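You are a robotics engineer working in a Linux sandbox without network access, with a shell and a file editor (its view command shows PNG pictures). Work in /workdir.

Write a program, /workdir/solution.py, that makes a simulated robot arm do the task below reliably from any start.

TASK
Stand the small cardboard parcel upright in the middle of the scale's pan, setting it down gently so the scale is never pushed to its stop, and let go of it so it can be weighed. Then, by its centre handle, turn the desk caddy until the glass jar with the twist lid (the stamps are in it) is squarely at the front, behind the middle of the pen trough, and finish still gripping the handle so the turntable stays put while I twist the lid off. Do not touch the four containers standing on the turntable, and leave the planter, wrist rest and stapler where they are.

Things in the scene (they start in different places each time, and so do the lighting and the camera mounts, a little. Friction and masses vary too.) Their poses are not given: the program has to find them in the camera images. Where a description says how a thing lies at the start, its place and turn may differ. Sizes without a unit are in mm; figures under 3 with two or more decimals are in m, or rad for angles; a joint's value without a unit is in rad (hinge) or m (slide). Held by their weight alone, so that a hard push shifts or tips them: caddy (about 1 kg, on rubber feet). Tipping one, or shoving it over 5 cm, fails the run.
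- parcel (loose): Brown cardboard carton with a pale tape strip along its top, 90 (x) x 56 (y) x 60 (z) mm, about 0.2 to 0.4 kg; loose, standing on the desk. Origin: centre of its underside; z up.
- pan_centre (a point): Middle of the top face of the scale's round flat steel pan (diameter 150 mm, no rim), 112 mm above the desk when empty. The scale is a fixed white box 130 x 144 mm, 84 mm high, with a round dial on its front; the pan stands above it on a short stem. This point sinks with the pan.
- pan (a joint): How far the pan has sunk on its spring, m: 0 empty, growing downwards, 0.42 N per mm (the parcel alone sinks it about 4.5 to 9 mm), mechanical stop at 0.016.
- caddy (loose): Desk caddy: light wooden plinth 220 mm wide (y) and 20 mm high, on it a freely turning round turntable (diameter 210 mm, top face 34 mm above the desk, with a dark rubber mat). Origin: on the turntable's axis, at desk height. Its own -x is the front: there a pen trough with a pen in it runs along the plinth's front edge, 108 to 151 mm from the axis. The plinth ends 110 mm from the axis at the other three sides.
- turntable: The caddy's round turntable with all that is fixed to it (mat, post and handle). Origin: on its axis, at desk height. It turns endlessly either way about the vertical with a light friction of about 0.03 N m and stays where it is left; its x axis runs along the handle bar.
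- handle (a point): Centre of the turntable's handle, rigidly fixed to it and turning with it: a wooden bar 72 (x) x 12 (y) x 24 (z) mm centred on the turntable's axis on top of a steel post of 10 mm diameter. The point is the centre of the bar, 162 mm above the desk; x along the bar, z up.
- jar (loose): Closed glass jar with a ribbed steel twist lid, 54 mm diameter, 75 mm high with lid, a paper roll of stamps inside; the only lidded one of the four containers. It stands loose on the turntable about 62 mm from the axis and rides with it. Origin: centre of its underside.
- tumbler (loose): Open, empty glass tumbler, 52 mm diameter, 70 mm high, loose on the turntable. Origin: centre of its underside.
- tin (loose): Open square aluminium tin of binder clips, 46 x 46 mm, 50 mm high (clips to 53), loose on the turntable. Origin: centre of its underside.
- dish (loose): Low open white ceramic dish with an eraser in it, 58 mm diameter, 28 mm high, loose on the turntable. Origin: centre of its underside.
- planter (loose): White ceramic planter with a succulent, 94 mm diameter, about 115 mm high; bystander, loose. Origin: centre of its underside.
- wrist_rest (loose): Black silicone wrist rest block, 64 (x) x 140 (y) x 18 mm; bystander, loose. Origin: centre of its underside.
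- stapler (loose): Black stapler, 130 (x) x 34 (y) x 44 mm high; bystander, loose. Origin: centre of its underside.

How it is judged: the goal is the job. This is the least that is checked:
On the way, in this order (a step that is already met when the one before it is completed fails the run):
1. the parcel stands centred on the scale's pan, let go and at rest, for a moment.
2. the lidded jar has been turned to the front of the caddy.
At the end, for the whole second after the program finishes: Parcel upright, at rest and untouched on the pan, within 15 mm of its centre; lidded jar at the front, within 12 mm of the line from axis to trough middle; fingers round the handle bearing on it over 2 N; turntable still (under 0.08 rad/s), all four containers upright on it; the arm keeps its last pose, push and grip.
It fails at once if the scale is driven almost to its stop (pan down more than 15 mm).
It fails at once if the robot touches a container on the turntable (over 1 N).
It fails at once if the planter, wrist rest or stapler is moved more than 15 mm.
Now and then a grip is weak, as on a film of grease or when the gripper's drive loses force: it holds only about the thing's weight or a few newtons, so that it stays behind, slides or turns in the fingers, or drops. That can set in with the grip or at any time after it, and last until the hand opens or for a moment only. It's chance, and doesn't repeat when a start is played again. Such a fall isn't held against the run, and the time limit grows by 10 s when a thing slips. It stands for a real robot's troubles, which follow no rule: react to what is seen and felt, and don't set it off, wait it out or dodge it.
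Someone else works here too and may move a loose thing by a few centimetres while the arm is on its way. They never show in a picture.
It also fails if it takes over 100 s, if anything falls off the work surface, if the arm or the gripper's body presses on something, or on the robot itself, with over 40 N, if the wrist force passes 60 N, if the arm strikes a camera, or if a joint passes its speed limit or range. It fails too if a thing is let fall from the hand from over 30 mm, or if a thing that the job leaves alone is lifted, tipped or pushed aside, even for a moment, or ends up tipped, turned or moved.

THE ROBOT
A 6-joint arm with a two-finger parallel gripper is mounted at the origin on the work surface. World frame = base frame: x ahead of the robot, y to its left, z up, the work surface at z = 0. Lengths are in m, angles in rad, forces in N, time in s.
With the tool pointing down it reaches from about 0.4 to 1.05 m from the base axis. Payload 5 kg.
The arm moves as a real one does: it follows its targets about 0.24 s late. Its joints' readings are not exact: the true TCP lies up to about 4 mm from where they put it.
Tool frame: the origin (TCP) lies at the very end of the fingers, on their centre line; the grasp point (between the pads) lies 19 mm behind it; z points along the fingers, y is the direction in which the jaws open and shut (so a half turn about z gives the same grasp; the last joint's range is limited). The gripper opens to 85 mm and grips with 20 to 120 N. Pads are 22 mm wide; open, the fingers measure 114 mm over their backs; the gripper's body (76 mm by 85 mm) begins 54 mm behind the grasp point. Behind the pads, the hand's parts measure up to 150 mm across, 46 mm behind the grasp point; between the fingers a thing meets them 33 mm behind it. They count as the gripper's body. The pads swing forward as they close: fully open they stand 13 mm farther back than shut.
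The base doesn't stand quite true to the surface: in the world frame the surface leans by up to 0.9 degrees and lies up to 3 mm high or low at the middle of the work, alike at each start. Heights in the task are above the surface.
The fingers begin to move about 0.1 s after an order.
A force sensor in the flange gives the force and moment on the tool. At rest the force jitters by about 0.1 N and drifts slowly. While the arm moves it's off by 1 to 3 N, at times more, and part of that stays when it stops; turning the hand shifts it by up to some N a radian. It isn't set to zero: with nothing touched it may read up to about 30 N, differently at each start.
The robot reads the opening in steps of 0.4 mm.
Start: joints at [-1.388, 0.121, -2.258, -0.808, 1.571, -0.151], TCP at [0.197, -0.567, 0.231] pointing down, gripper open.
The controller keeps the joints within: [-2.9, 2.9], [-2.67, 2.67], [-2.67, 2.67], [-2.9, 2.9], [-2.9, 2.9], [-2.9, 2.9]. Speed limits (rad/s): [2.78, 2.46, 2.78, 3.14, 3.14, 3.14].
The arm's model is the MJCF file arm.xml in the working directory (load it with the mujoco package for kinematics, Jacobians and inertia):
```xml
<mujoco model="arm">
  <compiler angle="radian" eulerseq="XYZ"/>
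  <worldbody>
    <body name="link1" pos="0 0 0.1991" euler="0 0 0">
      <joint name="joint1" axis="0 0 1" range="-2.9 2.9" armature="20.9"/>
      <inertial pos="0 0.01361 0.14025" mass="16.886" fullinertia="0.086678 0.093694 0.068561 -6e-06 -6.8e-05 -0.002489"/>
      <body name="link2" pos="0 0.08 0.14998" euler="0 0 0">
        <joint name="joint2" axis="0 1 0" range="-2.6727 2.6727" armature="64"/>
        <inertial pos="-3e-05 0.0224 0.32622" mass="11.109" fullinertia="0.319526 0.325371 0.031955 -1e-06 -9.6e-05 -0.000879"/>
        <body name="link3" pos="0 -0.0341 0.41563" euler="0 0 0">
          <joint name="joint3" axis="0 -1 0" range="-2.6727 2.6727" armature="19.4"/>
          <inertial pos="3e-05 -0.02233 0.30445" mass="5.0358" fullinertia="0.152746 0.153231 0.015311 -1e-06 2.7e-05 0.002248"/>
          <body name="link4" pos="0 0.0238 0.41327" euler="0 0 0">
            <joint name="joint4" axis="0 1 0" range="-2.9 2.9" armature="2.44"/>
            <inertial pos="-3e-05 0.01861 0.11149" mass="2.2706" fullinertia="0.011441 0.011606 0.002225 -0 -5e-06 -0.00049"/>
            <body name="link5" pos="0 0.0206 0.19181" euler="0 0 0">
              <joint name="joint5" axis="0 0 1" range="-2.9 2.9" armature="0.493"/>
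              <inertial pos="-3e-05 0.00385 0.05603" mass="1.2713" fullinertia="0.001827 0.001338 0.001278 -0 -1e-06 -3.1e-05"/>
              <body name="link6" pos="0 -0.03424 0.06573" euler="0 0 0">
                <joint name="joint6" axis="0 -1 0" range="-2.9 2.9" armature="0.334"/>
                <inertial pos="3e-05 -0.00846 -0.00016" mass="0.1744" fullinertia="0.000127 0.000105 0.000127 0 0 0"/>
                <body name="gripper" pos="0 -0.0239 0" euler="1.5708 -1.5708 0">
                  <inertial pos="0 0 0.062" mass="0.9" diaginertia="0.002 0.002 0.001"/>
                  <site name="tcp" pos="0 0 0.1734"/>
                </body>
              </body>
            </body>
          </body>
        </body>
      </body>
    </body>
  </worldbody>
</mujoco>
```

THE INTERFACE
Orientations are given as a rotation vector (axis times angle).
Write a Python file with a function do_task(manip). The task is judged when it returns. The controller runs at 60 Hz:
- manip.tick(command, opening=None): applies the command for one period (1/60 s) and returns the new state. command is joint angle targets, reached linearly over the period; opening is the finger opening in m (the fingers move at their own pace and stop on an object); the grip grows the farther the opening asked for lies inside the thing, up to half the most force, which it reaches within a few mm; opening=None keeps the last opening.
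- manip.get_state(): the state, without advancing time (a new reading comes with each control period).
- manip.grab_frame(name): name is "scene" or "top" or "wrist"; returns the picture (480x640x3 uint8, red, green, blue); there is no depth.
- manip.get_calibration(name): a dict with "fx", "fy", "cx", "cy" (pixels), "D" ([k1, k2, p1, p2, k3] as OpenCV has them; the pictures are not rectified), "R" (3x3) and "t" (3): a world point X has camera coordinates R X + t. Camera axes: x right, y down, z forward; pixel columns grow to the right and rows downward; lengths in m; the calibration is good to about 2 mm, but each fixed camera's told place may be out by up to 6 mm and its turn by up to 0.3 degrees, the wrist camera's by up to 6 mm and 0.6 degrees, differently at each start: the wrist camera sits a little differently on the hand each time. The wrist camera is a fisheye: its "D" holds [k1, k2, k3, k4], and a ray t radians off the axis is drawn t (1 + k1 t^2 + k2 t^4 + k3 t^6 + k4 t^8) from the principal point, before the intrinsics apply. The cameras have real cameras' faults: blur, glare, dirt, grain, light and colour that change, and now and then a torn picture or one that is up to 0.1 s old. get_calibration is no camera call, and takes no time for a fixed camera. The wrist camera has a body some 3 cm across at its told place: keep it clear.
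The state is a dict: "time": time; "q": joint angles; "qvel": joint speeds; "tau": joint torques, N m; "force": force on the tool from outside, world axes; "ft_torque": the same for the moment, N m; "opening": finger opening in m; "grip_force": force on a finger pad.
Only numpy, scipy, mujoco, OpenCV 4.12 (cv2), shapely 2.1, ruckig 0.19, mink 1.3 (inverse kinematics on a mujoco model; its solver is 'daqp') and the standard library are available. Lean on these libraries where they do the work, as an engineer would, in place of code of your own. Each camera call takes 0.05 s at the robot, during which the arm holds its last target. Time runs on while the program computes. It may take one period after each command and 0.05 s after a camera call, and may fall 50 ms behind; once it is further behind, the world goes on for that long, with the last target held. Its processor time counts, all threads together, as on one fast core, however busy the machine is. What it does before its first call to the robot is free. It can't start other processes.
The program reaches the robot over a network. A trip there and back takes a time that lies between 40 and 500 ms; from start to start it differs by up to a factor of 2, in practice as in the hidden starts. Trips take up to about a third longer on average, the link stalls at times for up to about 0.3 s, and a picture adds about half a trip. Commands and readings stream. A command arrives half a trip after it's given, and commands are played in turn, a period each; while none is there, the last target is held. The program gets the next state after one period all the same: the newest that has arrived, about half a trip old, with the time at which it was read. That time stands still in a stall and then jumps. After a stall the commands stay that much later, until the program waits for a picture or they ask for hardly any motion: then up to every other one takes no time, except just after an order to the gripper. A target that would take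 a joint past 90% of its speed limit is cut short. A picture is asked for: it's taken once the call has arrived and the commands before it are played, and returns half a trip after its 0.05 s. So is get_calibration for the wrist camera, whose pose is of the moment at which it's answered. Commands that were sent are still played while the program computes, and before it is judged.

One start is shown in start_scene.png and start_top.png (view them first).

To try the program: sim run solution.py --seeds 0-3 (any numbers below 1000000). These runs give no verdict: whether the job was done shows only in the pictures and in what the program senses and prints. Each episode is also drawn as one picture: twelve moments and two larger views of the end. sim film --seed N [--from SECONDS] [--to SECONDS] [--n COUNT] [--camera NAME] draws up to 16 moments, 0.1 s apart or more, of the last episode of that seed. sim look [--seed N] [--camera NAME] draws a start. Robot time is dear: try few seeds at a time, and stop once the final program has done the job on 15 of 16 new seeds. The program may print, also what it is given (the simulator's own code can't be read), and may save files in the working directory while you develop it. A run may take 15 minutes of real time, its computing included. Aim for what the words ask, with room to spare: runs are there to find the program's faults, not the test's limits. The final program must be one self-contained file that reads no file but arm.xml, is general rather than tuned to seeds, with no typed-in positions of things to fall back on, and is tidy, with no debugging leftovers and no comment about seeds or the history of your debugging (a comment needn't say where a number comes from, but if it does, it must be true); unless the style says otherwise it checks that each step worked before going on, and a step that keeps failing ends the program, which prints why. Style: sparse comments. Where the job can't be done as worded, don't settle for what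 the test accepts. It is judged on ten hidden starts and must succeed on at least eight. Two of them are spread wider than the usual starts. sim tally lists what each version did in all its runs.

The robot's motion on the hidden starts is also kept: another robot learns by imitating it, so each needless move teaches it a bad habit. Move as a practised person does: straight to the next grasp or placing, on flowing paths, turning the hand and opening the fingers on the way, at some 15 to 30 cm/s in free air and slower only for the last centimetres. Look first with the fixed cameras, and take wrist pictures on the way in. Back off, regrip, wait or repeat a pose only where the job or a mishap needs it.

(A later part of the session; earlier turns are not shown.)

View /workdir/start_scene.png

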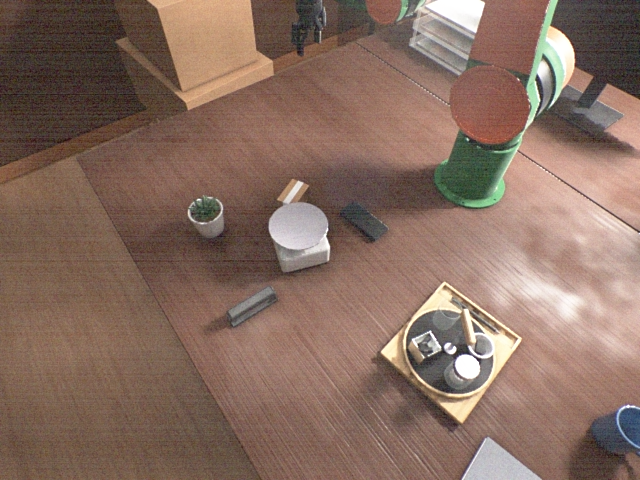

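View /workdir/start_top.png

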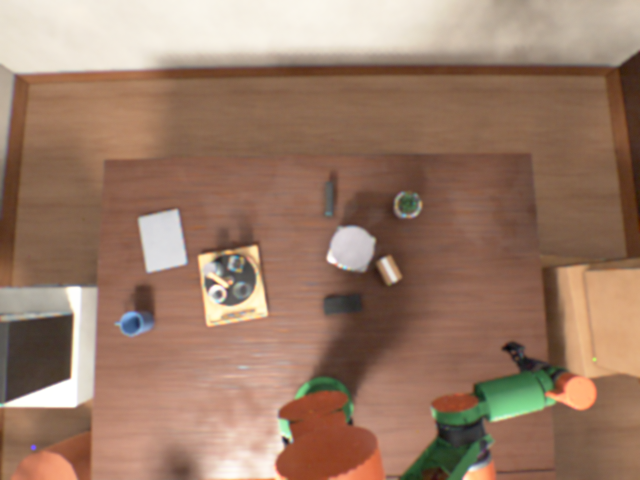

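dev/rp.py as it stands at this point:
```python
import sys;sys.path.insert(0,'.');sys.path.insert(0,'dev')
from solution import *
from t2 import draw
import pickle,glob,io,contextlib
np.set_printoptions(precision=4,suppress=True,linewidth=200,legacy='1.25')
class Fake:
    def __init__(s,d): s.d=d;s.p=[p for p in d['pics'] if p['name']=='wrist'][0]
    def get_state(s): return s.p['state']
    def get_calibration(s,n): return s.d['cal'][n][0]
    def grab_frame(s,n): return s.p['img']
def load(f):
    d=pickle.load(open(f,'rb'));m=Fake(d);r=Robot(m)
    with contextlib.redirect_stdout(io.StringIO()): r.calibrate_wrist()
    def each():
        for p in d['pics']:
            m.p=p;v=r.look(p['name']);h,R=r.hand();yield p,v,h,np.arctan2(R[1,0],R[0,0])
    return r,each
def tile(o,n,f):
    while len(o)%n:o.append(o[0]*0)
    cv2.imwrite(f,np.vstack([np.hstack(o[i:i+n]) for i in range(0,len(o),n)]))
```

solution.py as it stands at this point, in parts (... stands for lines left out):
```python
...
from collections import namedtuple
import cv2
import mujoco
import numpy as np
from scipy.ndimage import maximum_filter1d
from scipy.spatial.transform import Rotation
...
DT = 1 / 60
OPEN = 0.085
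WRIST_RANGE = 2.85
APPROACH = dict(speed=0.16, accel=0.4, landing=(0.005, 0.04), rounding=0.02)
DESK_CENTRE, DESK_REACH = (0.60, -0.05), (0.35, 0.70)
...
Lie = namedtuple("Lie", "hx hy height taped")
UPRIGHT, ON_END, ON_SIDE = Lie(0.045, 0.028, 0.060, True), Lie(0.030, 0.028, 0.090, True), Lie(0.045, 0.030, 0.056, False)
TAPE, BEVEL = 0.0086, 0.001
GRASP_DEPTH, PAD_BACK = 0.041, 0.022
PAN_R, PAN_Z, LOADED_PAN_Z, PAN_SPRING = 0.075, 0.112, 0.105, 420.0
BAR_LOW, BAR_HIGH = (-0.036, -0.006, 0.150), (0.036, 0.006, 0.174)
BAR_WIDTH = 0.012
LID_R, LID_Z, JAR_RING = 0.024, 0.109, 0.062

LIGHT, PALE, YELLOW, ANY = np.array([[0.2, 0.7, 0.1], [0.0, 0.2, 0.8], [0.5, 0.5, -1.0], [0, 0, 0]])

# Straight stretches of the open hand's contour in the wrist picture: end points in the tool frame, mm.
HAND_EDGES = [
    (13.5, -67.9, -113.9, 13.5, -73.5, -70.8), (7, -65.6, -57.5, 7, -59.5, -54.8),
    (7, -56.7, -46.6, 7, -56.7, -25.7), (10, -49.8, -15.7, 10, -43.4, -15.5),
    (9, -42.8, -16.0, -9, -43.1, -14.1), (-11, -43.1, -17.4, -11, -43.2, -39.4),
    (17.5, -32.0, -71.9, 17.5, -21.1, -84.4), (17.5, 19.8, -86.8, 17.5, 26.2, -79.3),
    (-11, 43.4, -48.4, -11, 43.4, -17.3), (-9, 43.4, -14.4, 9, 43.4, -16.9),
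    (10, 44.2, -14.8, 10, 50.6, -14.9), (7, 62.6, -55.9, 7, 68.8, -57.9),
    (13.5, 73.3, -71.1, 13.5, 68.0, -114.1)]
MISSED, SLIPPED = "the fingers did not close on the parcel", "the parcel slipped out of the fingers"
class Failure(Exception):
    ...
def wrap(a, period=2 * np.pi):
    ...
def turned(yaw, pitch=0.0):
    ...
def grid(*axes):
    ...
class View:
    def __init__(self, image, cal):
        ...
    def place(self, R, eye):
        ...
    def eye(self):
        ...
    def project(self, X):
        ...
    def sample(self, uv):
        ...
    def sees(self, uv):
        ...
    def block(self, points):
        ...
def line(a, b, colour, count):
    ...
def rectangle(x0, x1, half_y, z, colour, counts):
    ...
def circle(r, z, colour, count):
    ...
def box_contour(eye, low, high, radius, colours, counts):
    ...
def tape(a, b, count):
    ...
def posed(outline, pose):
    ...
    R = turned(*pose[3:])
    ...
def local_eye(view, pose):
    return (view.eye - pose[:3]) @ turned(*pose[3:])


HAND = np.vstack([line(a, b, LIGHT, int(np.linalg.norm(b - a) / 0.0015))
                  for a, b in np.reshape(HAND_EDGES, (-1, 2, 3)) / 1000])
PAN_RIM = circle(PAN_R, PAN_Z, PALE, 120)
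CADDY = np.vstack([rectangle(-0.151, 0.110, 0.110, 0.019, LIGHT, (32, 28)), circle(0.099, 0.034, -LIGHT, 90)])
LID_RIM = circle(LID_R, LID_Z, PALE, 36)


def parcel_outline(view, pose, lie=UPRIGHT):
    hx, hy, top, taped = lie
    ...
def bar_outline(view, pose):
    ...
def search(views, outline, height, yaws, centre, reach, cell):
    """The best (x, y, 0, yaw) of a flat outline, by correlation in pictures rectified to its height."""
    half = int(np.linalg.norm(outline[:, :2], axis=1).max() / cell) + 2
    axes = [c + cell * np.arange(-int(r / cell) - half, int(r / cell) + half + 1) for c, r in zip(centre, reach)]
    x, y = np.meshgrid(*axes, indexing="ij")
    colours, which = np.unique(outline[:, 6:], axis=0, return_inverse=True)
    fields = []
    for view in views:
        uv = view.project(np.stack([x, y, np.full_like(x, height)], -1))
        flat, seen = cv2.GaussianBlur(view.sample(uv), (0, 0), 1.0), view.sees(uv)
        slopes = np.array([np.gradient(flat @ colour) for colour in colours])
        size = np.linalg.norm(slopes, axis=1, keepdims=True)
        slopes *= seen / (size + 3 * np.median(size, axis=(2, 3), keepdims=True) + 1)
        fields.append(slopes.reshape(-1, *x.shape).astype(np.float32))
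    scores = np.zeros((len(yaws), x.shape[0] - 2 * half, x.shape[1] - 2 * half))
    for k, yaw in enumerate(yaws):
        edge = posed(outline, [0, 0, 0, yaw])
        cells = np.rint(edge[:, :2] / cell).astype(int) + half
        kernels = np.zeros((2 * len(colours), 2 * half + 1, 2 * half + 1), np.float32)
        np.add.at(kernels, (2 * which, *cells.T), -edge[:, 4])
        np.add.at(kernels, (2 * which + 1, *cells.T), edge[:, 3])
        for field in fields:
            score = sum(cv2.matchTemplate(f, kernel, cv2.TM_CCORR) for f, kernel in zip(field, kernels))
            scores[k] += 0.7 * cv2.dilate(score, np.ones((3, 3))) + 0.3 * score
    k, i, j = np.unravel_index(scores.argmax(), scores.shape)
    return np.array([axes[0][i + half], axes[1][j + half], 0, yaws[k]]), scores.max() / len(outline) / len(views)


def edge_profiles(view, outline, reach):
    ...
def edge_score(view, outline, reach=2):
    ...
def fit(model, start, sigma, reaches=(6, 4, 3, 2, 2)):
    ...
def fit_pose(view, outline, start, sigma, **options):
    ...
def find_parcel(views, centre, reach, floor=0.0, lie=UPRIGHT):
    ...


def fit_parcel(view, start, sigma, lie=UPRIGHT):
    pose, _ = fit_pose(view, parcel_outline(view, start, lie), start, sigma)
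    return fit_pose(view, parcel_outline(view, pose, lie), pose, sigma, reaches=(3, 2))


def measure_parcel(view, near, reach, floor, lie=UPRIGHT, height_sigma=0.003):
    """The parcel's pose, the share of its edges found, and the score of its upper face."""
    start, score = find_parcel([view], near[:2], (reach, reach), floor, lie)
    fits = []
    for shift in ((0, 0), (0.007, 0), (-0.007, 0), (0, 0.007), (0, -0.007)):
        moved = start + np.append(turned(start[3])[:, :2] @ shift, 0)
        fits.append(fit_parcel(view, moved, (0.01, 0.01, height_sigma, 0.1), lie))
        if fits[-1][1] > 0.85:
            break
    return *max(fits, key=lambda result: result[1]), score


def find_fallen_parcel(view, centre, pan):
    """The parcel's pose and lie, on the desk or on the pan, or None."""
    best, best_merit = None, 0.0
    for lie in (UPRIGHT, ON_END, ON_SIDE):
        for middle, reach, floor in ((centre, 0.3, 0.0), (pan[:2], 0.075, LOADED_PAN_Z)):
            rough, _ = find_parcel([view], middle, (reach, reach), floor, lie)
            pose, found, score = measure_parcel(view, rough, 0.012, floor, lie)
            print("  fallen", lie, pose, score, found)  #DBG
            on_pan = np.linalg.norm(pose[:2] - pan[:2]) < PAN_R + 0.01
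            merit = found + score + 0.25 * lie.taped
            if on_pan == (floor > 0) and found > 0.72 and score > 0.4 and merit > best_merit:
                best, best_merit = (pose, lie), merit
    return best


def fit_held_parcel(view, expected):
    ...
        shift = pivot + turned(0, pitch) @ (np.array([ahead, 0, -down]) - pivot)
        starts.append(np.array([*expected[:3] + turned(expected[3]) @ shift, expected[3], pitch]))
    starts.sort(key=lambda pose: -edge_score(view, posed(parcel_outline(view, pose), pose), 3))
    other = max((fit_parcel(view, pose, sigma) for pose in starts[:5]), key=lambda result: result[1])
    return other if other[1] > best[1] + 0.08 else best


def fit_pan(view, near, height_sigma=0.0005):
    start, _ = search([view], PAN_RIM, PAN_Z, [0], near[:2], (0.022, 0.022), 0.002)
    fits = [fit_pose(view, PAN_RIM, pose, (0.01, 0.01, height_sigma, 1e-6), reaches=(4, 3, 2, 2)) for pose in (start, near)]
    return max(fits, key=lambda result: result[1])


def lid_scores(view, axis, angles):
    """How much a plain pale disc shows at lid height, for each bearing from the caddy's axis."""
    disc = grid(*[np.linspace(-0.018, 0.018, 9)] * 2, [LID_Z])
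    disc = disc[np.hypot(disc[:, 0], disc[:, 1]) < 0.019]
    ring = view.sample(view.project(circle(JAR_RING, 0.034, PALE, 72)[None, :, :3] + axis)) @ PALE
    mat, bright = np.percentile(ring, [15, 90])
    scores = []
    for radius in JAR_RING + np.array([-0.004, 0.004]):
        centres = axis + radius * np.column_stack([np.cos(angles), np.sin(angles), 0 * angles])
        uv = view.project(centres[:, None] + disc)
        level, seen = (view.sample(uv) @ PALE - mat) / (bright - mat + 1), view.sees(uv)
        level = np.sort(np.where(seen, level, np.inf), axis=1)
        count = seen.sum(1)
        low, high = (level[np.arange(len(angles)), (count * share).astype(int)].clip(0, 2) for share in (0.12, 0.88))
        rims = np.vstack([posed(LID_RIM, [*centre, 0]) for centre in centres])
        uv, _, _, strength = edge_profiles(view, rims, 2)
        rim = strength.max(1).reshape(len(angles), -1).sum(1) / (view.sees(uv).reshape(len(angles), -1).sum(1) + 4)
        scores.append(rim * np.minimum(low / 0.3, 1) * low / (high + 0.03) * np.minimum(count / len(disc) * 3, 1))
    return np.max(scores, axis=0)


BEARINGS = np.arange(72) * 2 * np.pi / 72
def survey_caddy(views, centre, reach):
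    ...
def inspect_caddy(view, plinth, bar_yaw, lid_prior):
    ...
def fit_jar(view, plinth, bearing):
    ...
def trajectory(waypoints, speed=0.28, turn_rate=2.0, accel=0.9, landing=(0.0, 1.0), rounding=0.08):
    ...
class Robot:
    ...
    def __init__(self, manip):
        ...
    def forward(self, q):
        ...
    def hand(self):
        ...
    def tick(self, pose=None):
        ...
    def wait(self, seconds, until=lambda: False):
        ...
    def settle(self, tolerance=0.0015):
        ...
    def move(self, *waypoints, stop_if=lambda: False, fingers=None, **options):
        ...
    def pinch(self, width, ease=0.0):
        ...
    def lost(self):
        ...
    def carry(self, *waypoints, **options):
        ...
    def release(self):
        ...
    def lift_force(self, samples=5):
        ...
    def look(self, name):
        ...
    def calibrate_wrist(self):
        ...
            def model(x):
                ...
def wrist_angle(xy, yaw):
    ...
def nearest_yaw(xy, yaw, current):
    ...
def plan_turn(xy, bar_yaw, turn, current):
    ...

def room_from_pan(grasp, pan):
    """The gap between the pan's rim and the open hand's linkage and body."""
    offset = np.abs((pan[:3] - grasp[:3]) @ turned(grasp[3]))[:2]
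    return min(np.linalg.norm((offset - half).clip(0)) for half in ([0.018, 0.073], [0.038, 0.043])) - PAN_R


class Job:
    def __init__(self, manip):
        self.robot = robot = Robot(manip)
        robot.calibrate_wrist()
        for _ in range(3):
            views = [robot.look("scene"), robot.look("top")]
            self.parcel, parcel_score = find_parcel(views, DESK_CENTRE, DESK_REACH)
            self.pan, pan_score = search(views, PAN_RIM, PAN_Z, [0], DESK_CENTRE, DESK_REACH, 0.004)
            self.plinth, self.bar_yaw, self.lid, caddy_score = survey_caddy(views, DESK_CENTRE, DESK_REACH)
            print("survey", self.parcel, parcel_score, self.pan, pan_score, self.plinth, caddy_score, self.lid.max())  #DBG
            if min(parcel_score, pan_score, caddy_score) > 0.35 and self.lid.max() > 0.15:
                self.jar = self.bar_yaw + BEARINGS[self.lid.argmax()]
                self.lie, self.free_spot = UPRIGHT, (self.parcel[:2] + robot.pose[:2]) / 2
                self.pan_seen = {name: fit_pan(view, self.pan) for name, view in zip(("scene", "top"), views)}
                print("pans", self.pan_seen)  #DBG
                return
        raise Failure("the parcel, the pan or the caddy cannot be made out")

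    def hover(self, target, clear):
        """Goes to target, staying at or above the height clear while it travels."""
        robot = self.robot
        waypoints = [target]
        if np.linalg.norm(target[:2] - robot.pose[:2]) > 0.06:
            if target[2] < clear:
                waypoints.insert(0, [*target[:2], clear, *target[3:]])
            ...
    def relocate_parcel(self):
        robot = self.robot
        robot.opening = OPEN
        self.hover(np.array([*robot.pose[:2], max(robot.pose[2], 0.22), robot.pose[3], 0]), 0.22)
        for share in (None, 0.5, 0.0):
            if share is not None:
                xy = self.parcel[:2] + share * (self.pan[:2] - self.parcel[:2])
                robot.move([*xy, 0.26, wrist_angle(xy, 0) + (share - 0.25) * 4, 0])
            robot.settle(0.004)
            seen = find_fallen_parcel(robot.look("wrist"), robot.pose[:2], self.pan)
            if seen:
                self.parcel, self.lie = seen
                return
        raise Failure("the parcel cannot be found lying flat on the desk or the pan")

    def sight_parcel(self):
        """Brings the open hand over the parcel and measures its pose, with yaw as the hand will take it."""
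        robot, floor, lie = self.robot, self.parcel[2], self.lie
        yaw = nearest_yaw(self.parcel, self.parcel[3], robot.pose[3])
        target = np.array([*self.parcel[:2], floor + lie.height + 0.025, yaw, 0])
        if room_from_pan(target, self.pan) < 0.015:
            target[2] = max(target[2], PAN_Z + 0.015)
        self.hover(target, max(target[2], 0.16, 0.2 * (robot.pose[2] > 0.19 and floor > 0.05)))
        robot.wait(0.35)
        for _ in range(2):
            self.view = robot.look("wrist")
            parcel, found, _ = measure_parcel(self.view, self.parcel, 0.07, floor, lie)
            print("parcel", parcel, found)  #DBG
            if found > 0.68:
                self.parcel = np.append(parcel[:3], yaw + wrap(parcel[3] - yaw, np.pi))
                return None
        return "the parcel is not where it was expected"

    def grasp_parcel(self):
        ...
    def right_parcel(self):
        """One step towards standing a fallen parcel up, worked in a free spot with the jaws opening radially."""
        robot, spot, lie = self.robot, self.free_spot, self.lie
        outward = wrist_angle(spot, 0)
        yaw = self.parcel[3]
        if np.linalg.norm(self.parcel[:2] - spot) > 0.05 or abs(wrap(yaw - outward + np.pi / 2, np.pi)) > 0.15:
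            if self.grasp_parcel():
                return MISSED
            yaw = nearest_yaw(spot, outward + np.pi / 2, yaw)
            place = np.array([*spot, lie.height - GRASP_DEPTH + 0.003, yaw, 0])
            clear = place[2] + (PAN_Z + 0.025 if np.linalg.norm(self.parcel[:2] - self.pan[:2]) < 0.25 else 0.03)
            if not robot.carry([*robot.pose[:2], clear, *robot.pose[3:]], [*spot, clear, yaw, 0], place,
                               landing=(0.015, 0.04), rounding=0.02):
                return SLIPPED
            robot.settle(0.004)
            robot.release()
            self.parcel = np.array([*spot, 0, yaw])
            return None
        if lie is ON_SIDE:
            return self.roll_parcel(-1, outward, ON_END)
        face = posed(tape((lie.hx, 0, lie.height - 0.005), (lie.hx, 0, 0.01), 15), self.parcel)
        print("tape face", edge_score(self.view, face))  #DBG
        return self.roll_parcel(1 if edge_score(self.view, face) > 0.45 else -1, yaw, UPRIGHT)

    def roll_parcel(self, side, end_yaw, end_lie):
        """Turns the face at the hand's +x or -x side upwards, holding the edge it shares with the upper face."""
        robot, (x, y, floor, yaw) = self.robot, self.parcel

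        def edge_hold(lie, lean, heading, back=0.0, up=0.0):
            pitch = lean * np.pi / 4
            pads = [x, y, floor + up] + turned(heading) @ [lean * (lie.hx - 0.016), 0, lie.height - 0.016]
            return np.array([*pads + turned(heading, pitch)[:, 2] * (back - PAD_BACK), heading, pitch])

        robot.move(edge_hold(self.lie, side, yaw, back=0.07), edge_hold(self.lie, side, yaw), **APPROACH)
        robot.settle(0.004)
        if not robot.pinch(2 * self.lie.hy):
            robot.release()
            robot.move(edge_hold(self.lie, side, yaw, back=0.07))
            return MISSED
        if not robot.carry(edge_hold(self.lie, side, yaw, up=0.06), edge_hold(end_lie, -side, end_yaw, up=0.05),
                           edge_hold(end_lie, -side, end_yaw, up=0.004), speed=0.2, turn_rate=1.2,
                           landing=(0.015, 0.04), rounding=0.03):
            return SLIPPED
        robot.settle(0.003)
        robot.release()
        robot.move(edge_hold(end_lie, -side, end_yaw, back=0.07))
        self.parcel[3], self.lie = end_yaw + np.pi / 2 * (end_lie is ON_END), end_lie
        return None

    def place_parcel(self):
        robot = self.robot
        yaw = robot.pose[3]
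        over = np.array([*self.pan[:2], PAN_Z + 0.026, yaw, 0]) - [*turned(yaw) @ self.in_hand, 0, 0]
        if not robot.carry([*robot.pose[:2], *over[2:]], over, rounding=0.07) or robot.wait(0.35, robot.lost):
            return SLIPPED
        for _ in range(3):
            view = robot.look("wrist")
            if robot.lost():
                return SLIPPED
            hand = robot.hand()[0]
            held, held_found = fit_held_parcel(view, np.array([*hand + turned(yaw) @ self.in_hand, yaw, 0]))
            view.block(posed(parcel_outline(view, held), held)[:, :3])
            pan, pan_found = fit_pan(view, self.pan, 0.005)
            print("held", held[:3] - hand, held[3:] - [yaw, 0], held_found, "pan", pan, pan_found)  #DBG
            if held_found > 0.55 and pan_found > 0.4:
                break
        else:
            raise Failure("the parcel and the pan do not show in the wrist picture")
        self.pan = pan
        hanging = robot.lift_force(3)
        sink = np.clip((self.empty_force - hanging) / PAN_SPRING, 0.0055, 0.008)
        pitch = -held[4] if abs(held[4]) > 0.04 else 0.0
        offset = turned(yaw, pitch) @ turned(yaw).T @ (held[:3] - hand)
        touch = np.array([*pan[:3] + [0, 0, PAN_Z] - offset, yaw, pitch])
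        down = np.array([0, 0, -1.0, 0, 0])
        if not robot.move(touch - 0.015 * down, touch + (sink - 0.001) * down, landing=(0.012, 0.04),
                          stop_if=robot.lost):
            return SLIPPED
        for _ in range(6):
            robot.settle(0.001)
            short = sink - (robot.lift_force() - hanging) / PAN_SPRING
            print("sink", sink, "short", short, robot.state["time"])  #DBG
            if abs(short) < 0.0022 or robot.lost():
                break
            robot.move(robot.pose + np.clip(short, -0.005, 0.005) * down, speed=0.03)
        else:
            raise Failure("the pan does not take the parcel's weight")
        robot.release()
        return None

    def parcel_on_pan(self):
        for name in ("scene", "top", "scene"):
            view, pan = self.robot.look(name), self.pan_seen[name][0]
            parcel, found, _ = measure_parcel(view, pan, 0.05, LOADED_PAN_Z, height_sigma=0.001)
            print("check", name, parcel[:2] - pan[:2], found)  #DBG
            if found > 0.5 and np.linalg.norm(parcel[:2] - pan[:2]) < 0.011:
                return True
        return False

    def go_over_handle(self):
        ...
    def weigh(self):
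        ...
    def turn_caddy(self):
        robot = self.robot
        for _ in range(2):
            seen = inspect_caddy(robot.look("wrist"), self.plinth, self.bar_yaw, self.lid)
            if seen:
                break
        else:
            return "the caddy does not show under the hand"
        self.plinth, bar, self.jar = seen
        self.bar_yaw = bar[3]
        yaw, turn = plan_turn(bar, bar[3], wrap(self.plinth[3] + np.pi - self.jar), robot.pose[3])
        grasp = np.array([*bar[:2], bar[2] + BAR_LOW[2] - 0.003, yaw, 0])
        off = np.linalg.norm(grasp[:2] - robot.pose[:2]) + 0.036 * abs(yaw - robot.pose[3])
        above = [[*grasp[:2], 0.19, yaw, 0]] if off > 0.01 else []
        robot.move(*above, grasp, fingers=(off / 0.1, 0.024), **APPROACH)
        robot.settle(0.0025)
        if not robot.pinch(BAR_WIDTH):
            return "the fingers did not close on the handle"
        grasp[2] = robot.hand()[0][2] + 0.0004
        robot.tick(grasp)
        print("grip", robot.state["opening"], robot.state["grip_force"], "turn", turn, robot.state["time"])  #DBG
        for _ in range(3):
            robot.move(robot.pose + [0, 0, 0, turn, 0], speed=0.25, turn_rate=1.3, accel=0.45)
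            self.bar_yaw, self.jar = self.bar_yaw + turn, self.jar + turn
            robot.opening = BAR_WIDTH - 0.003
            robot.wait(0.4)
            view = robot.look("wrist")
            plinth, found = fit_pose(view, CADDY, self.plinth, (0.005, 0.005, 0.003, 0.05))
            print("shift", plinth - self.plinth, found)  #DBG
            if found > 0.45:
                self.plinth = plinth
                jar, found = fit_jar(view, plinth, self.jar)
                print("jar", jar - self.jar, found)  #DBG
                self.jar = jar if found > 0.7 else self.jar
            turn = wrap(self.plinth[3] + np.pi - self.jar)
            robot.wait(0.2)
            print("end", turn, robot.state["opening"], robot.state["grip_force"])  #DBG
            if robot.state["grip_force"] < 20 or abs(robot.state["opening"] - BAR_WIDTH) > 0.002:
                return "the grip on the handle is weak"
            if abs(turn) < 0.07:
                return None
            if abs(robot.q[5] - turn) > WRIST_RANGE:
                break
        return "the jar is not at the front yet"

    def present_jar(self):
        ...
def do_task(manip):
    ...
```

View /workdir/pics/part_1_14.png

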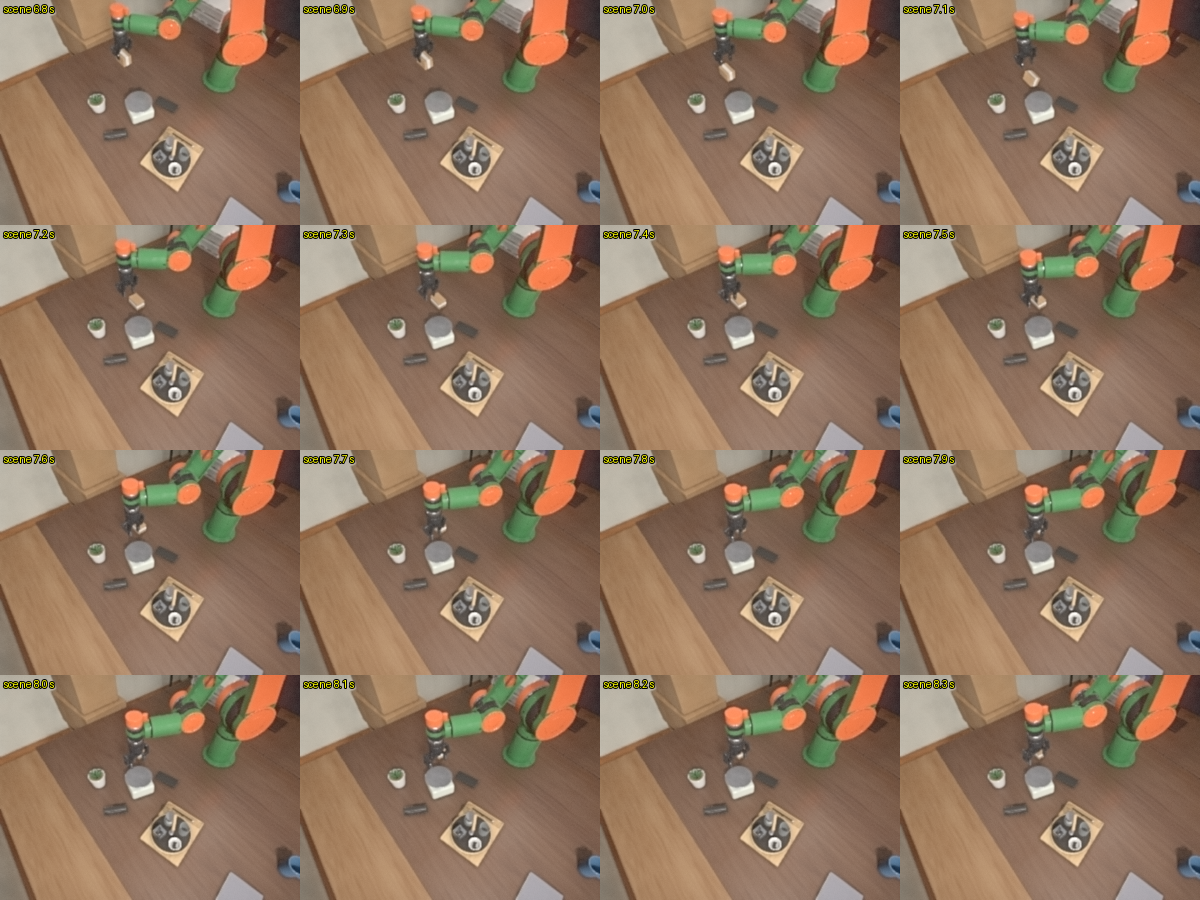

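```bash
cd /workdir; cat > dev/t9.py <<'E'
from rp import *
import solution as S
ST=np.array([-.8,.1,1.])
sets=[]
for f in sorted(glob.glob('data/cap*')):
    d=pickle.load(open(f,'rb'));sets.append([View(d[n],d[n+'_cal']) for n in('scene','top')])
held=[]
for f in sorted(glob.glob('data/[bc]_*'))+['data/s_1799220548320.pkl']:
    r,each=load(f);L=list(each());sets.append([L[1][1],L[2][1]])
    for p,v,h,yaw in L:
      if p['name']=='wrist' and .05<p['state']['opening']<.058 and h[2]>.15:
        e,s=fit_held_parcel(v,np.r_[h-[0,0,.024],yaw,0]);v.block(posed(parcel_outline(v,e),e)[:,:3]);held.append((v,np.r_[h[:2],0,0]))
R={k:circle(PAN_R,PAN_Z,c,120) for k,c in dict(pale=PALE,steel=ST,any=ANY).items()};R['both']=np.vstack([R['pale'],R['steel']])
for V in sets:
    o=[search(V,R[k],PAN_Z,[0],DESK_CENTRE,DESK_REACH,.004) for k in('pale','steel','both')]
    fs=[fit_pose(v,R[k],o[2][0],(.01,.01,.0005,1e-6)) for v in V for k in('pale','any')]
    print(*['%d,%d %.2f|'%(a[0]*1e3,a[1]*1e3,s) for a,s in o],'  ',*['%d,%d %.2f|'%(a[0]*1e3,a[1]*1e3,s) for a,s in fs])
for v,n in held:
    st=search([v],R['both'],PAN_Z,[0],n[:2],(.022,.022),.002)[0]
    print([fit_pose(v,R[k],st,(.01,.01,.005,1e-6)) for k in('pale','any')])
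E
python dev/t9.py
```

```text
592,-126 0.65| 592,-130 0.61| 592,-126 0.63|    589,-131 0.66| 589,-131 0.66| 600,-132 0.61| 599,-132 0.69|
628,-94 0.65| 624,-94 0.66| 628,-94 0.65|    623,-97 0.54| 623,-97 0.81| 614,-93 0.83| 613,-94 0.81|
604,-150 0.65| 608,-150 0.59| 608,-150 0.61|    606,-143 0.69| 606,-143 0.84| 610,-155 0.62| 610,-156 0.83|
555,-134 0.62| 555,-142 0.66| 555,-138 0.62|    557,-138 0.67| 558,-139 0.85| 554,-140 0.82| 554,-141 0.88|
572,-102 0.62| 572,-106 0.57| 572,-102 0.59|    575,-105 0.61| 575,-105 0.82| 572,-113 0.72| 572,-113 0.82|
600,-106 0.52| 600,-106 0.52| 600,-106 0.52|    599,-111 0.54| 599,-111 0.76| 595,-110 0.64| 595,-111 0.65|
604,-134 0.62| 604,-138 0.52| 604,-134 0.56|    608,-134 0.73| 608,-134 0.86| 601,-140 0.71| 601,-140 0.82|
572,-178 0.73| 572,-178 0.72| 572,-178 0.73|    575,-178 0.78| 575,-178 0.77| 569,-183 0.72| 570,-183 0.82|
624,-106 0.49| 624,-106 0.47| 624,-106 0.48|    618,-103 0.60| 618,-103 0.97| 628,-110 0.43| 628,-110 0.42|
547,-174 0.63| 551,-178 0.65| 547,-174 0.64|    550,-172 0.72| 550,-172 0.85| 552,-179 0.70| 551,-180 0.76|
616,-134 0.61| 616,-138 0.66| 616,-134 0.63|    621,-132 0.74| 621,-132 0.91| 617,-139 0.72| 617,-140 0.69|
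576,-154 0.62| 576,-154 0.61| 576,-154 0.62|    583,-151 0.75| 583,-151 0.93| 578,-156 0.43| 578,-156 0.42|
620,-169 0.56| 620,-169 0.55| 620,-169 0.55|    615,-170 0.59| 615,-170 0.88| 610,-173 0.62| 610,-173 0.63|
588,-118 0.68| 588,-118 0.61| 588,-118 0.65|    585,-119 0.69| 585,-119 0.76| 590,-120 0.81| 591,-119 0.88|
555,-134 0.61| 555,-142 0.66| 555,-138 0.62|    557,-138 0.68| 558,-139 0.87| 554,-140 0.82| 553,-141 0.88|
604,-134 0.62| 604,-138 0.53| 604,-138 0.57|    608,-134 0.73| 608,-134 0.85| 601,-141 0.69| 601,-140 0.82|
572,-102 0.62| 572,-106 0.57| 572,-102 0.59|    575,-105 0.61| 575,-105 0.82| 572,-113 0.73| 572,-114 0.82|
596,-102 0.48| 600,-106 0.53| 600,-102 0.51|    599,-110 0.60| 599,-111 0.93| 596,-110 0.62| 595,-111 0.65|
547,-174 0.64| 551,-178 0.65| 547,-174 0.64|    550,-172 0.69| 550,-172 0.84| 552,-179 0.71| 551,-180 0.76|
572,-178 0.73| 572,-178 0.72| 572,-178 0.72|    575,-178 0.76| 575,-178 0.74| 570,-183 0.71| 570,-183 0.82|
620,-106 0.65| 616,-110 0.62| 620,-106 0.63|    618,-113 0.64| 618,-114 0.90| 616,-118 0.65| 614,-118 0.57|
580,-102 0.59| 580,-102 0.65| 580,-102 0.62|    586,-104 0.76| 586,-104 0.78| 574,-101 0.61| 574,-101 0.68|
555,-102 0.55| 555,-102 0.60| 555,-102 0.57|    555,-98 0.61| 554,-99 0.97| 548,-106 0.46| 548,-106 0.45|
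580,-162 0.35| 568,-174 0.35| 584,-162 0.35|    584,-156 0.57| 584,-158 0.93| 573,-174 0.61| 574,-175 0.68|
580,-114 0.61| 580,-114 0.56| 580,-114 0.58|    582,-118 0.66| 582,-118 0.80| 576,-122 0.75| 576,-122 0.81|
[(array([ 0.5587, -0.1405, -0.006 , -0.    ]), 0.8987341772151899), (array([ 0.5588, -0.1405, -0.0058, -0.    ]), 0.9620253164556962)]
[(array([ 0.6029, -0.1367, -0.005 , -0.    ]), 0.9487179487179487), (array([ 0.6028, -0.1368, -0.0046, -0.    ]), 0.9493670886075949)]
[(array([ 0.5719, -0.1087, -0.0062, -0.    ]), 1.0), (array([ 0.5718, -0.1087, -0.0059, -0.    ]), 1.0)]
[(array([ 0.5963, -0.1107, -0.0056, -0.    ]), 0.925), (array([ 0.5963, -0.1109, -0.0052, -0.    ]), 1.0)]
[(array([ 0.5516, -0.1764, -0.0074, -0.    ]), 1.0), (array([ 0.5516, -0.1765, -0.007 , -0.    ]), 1.0)]
[(array([ 0.5688, -0.1795, -0.0057, -0.    ]), 0.9487179487179487), (array([ 0.569 , -0.1795, -0.0054, -0.    ]), 0.9871794871794872)]
[(array([ 0.6197, -0.1163, -0.0041, -0.    ]), 0.9125), (array([ 0.6196, -0.1165, -0.0038, -0.    ]), 0.9375)]
[(array([ 0.58  , -0.1062, -0.0049, -0.    ]), 0.8846153846153846), (array([ 0.5803, -0.1063, -0.0037, -0.    ]), 0.8333333333333334)]
[(array([ 0.5502, -0.1065, -0.0047, -0.    ]), 0.95), (array([ 0.5501, -0.1066, -0.004 , -0.    ]), 0.9375)]
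[(array([ 0.5784, -0.1686, -0.0057, -0.    ]), 0.7848101265822784), (array([ 0.5787, -0.1687, -0.0053, -0.    ]), 0.9493670886075949)]
[(array([ 0.58  , -0.1249, -0.0027, -0.    ]), 0.5769230769230769), (array([ 0.5803, -0.1263, -0.0051, -0.    ]), 0.8974358974358975)]
```

```bash
cd /workdir; python - <<'E'
s=open('solution.py').read()
def rep(a,b):
    global s
    assert s.count(a)==1,a
    s=s.replace(a,b)
def cut(a,b,new):
    global s
    i=s.index(a);j=s.index(b,i);s=s[:i]+new+s[j:]
rep("LIGHT, PALE, YELLOW, ANY = np.array([[0.2, 0.7, 0.1], [0.0, 0.2, 0.8], [0.5, 0.5, -1.0], [0, 0, 0]])",
"# Weights on red, green and blue that rise across an edge; ANY accepts every change of colour.\nLIGHT, PALE, YELLOW, GREY, ANY = np.array([[0.2, 0.7, 0.1], [0, 0.2, 0.8], [0.5, 0.5, -1], [-0.8, 0.1, 1], [0, 0, 0]])")
rep("PAN_RIM = circle(PAN_R, PAN_Z, PALE, 120)","PAN_DISC = np.vstack([circle(PAN_R, PAN_Z, colour, 120) for colour in (PALE, GREY)])\nPAN_RIM = circle(PAN_R, PAN_Z, ANY, 120)")
rep("scores[k] += 0.7 * cv2.dilate(score, np.ones((3, 3))) + 0.3 * score","scores[k] += 0.8 * cv2.dilate(score, slack) + 0.2 * score")
rep("    scores = np.zeros((len(yaws)","    slack = np.ones((2 * round(0.007 / cell) + 1,) * 2 if len(views) > 1 else (3, 3))\n    scores = np.zeros((len(yaws)")
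cut("def fit_pan","def lid_scores",'''def fit_pan(view, near, height_sigma=0.0005):
    starts = [near, search([view], PAN_DISC, PAN_Z, [0], near[:2], (0.022, 0.022), 0.002)[0]]
    return max((fit_pose(view, PAN_RIM, pose, (0.01, 0.01, height_sigma, 1e-6)) for pose in starts),
               key=lambda result: result[1])


''')
cut("            self.parcel, parcel_score = find","    def hover",'''            self.plinth, self.bar_yaw, self.lid, caddy_score = survey_caddy(views, DESK_CENTRE, DESK_REACH)
            for view in views:
                view.block(self.plinth[:3] + grid([-0.165, 0.125], [-0.125, 0.125], [0.02]) @ turned(self.plinth[3]).T)
            self.parcel, parcel_score = find_parcel(views, DESK_CENTRE, DESK_REACH)
            rough, pan_score = search(views, PAN_DISC, PAN_Z, [0], DESK_CENTRE, DESK_REACH, 0.004)
            pans, found = zip(*(fit_pan(view, rough) for view in views))
            print("survey", self.parcel, parcel_score, pans, found, pan_score, self.plinth, caddy_score, self.lid.max())  #DBG
            if min(parcel_score, caddy_score) > 0.35 and pan_score > 0.25 and max(found) > 0.5 and self.lid.max() > 0.15:
                break
        else:
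            raise Failure("the parcel, the pan or the caddy cannot be made out")
        self.pan, self.pan_seen = np.average(pans, axis=0, weights=found), dict(zip(("scene", "top"), pans))
        self.jar = self.bar_yaw + BEARINGS[self.lid.argmax()]
        self.lie, self.free_spot = UPRIGHT, (self.parcel[:2] + robot.pose[:2]) / 2
        self.top_heading = self.in_hand = self.empty_force = None

''')
rep("self.pan_seen[name][0]","self.pan_seen[name]")
rep("""            if seen:
                self.parcel, self.lie = seen
                return
""","""            if seen:
                if self.lie is UPRIGHT:
                    self.top_heading = toppling_heading(self.parcel[:2], self.pan[:2], seen[0][:2])
                self.parcel, self.lie = seen
                return
""")
rep("class Job:",'''def toppling_heading(start, goal, landing):
    """Where a dropped parcel's top most likely points; the tape runs all round it, so pictures cannot tell."""
    ahead = (goal - start) / (np.linalg.norm(goal - start) + 1e-9)
    rolled = landing - start - ahead * ((landing - start) @ ahead - 0.02)
    return np.arctan2(rolled[1], rolled[0])


class Job:''')
s=s.replace("self.view = robot.look","view = robot.look").replace("measure_parcel(self.view","measure_parcel(view")
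rep("            self.parcel = np.array([*spot, 0, yaw])\n","            self.top_heading += yaw - self.parcel[3]\n            self.parcel = np.array([*spot, 0, yaw])\n")
cut("        face = posed(tape","    def roll_parcel","        return self.roll_parcel(1 if np.cos(self.top_heading - yaw) > 0 else -1, yaw, UPRIGHT)\n\n")
rep("        self.parcel[3], self.lie = end_yaw +","        self.top_heading += end_yaw - yaw\n        self.parcel[3], self.lie = end_yaw +")
rep("if not robot.pinch(BAR_WIDTH):","if not robot.pinch(BAR_WIDTH, ease=0.0015):")
rep("robot.settle(0.0025)","robot.settle(0.004)")
rep("if not robot.pinch(2 * self.lie.hy):","if not robot.pinch(2 * self.lie.hy, ease=0.002):")
open('solution.py','w').write(s)
E
cat > dev/t10.py <<'E'
from rp import *
sets=[]
for f in sorted(glob.glob('data/cap*')):
    d=pickle.load(open(f,'rb'));sets.append([View(d[n],d[n+'_cal']) for n in('scene','top')])
for f in sorted(glob.glob(sys.argv[1])):
    d=pickle.load(open(f,'rb'));sets.append([View(p['img'],d['cal'][p['name']][0]) for p in d['pics'][1:3]])
for V in sets:
    pl,b,lid,cs=survey_caddy(V,DESK_CENTRE,DESK_REACH)
    alt=max(search(V,CADDY,.027,[pl[3]+k*np.pi/2+e for k in(1,2,3) for e in(-.08,0,.08)],pl[:2],(.06,.06),.007)[1] for _ in[0])
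    for v in V: v.block(pl[:3] + grid([-0.165, 0.125], [-0.125, 0.125], [0.02]) @ turned(pl[3]).T)
    B=[v.blocked.copy() for v in V]
    pa,s=find_parcel(V,DESK_CENTRE,DESK_REACH)
    for v in V: v.block(pa[:3]+grid([-.06,.06],[-.06,.06],[.06]))
    p2,s2=find_parcel(V,DESK_CENTRE,DESK_REACH)
    for v,x in zip(V,B): v.blocked=x
    pn,t=search(V,PAN_DISC,PAN_Z,[0],DESK_CENTRE,DESK_REACH,.004);fo=[round(fit_pan(v,pn)[1],2) for v in V]
    for v in V: v.block(pn[:3]+grid([-.09,.09],[-.09,.09],[.112]))
    q2,t2=search(V,PAN_DISC,PAN_Z,[0],DESK_CENTRE,DESK_REACH,.004);k=lid.argmax()
    print('caddy %.2f/%.2f parcel %.2f/%.2f'%(cs,alt,s,s2),p2[:2],'pan %.2f/%.2f'%(t,t2),fo,'lid %.2f/%.2f'%(lid.max(),lid[np.abs(wrap(BEARINGS-BEARINGS[k]))>.6].max()))
E
python dev/t10.py 'data/c_*'
```

```text
caddy 0.68/0.48 parcel 0.71/0.37 [ 0.74  -0.282] pan 0.63/0.31 [0.66, 0.69] lid 0.56/0.24
caddy 0.74/0.54 parcel 0.78/0.42 [ 0.644 -0.038] pan 0.67/0.37 [0.81, 0.81] lid 0.66/0.28
caddy 0.70/0.51 parcel 0.64/0.36 [ 0.744 -0.202] pan 0.61/0.30 [0.85, 0.83] lid 0.66/0.19
caddy 0.70/0.51 parcel 0.73/0.40 [ 0.536 -0.082] pan 0.62/0.36 [0.85, 0.88] lid 0.47/0.20
caddy 0.72/0.54 parcel 0.75/0.38 [ 0.752 -0.278] pan 0.60/0.36 [0.82, 0.82] lid 0.62/0.20
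caddy 0.72/0.46 parcel 0.65/0.39 [ 0.708 -0.238] pan 0.52/0.33 [0.76, 0.67] lid 0.45/0.16
caddy 0.65/0.52 parcel 0.65/0.35 [ 0.564 -0.09 ] pan 0.57/0.31 [0.86, 0.82] lid 0.61/0.13
caddy 0.73/0.52 parcel 0.67/0.41 [ 0.688 -0.326] pan 0.73/0.37 [0.77, 0.82] lid 0.67/0.18
caddy 0.61/0.42 parcel 0.62/0.38 [ 0.772 -0.266] pan 0.48/0.28 [0.98, 0.43] lid 0.59/0.15
caddy 0.69/0.52 parcel 0.74/0.43 [ 0.568 -0.118] pan 0.64/0.36 [0.85, 0.77] lid 0.67/0.17
caddy 0.70/0.52 parcel 0.76/0.45 [ 0.608 -0.074] pan 0.63/0.32 [0.91, 0.71] lid 0.70/0.17
caddy 0.67/0.46 parcel 0.66/0.40 [ 0.612 -0.098] pan 0.62/0.25 [0.95, 0.42] lid 0.74/0.25
caddy 0.66/0.54 parcel 0.75/0.41 [ 0.588 -0.118] pan 0.57/0.33 [0.88, 0.63] lid 0.48/0.33
caddy 0.70/0.47 parcel 0.70/0.34 [ 0.772 -0.214] pan 0.65/0.33 [0.77, 0.88] lid 0.73/0.23
caddy 0.75/0.49 parcel 0.78/0.42 [ 0.648 -0.062] pan 0.64/0.37 [0.91, 0.57] lid 0.57/0.08
caddy 0.64/0.48 parcel 0.71/0.36 [ 0.724 -0.278] pan 0.63/0.40 [0.78, 0.67] lid 0.63/0.13
caddy 0.70/0.51 parcel 0.65/0.41 [ 0.58  -0.046] pan 0.58/0.27 [0.97, 0.45] lid 0.67/0.24
caddy 0.61/0.47 parcel 0.66/0.43 [ 0.628 -0.126] pan 0.42/0.33 [0.92, 0.67] lid 0.70/0.13
```

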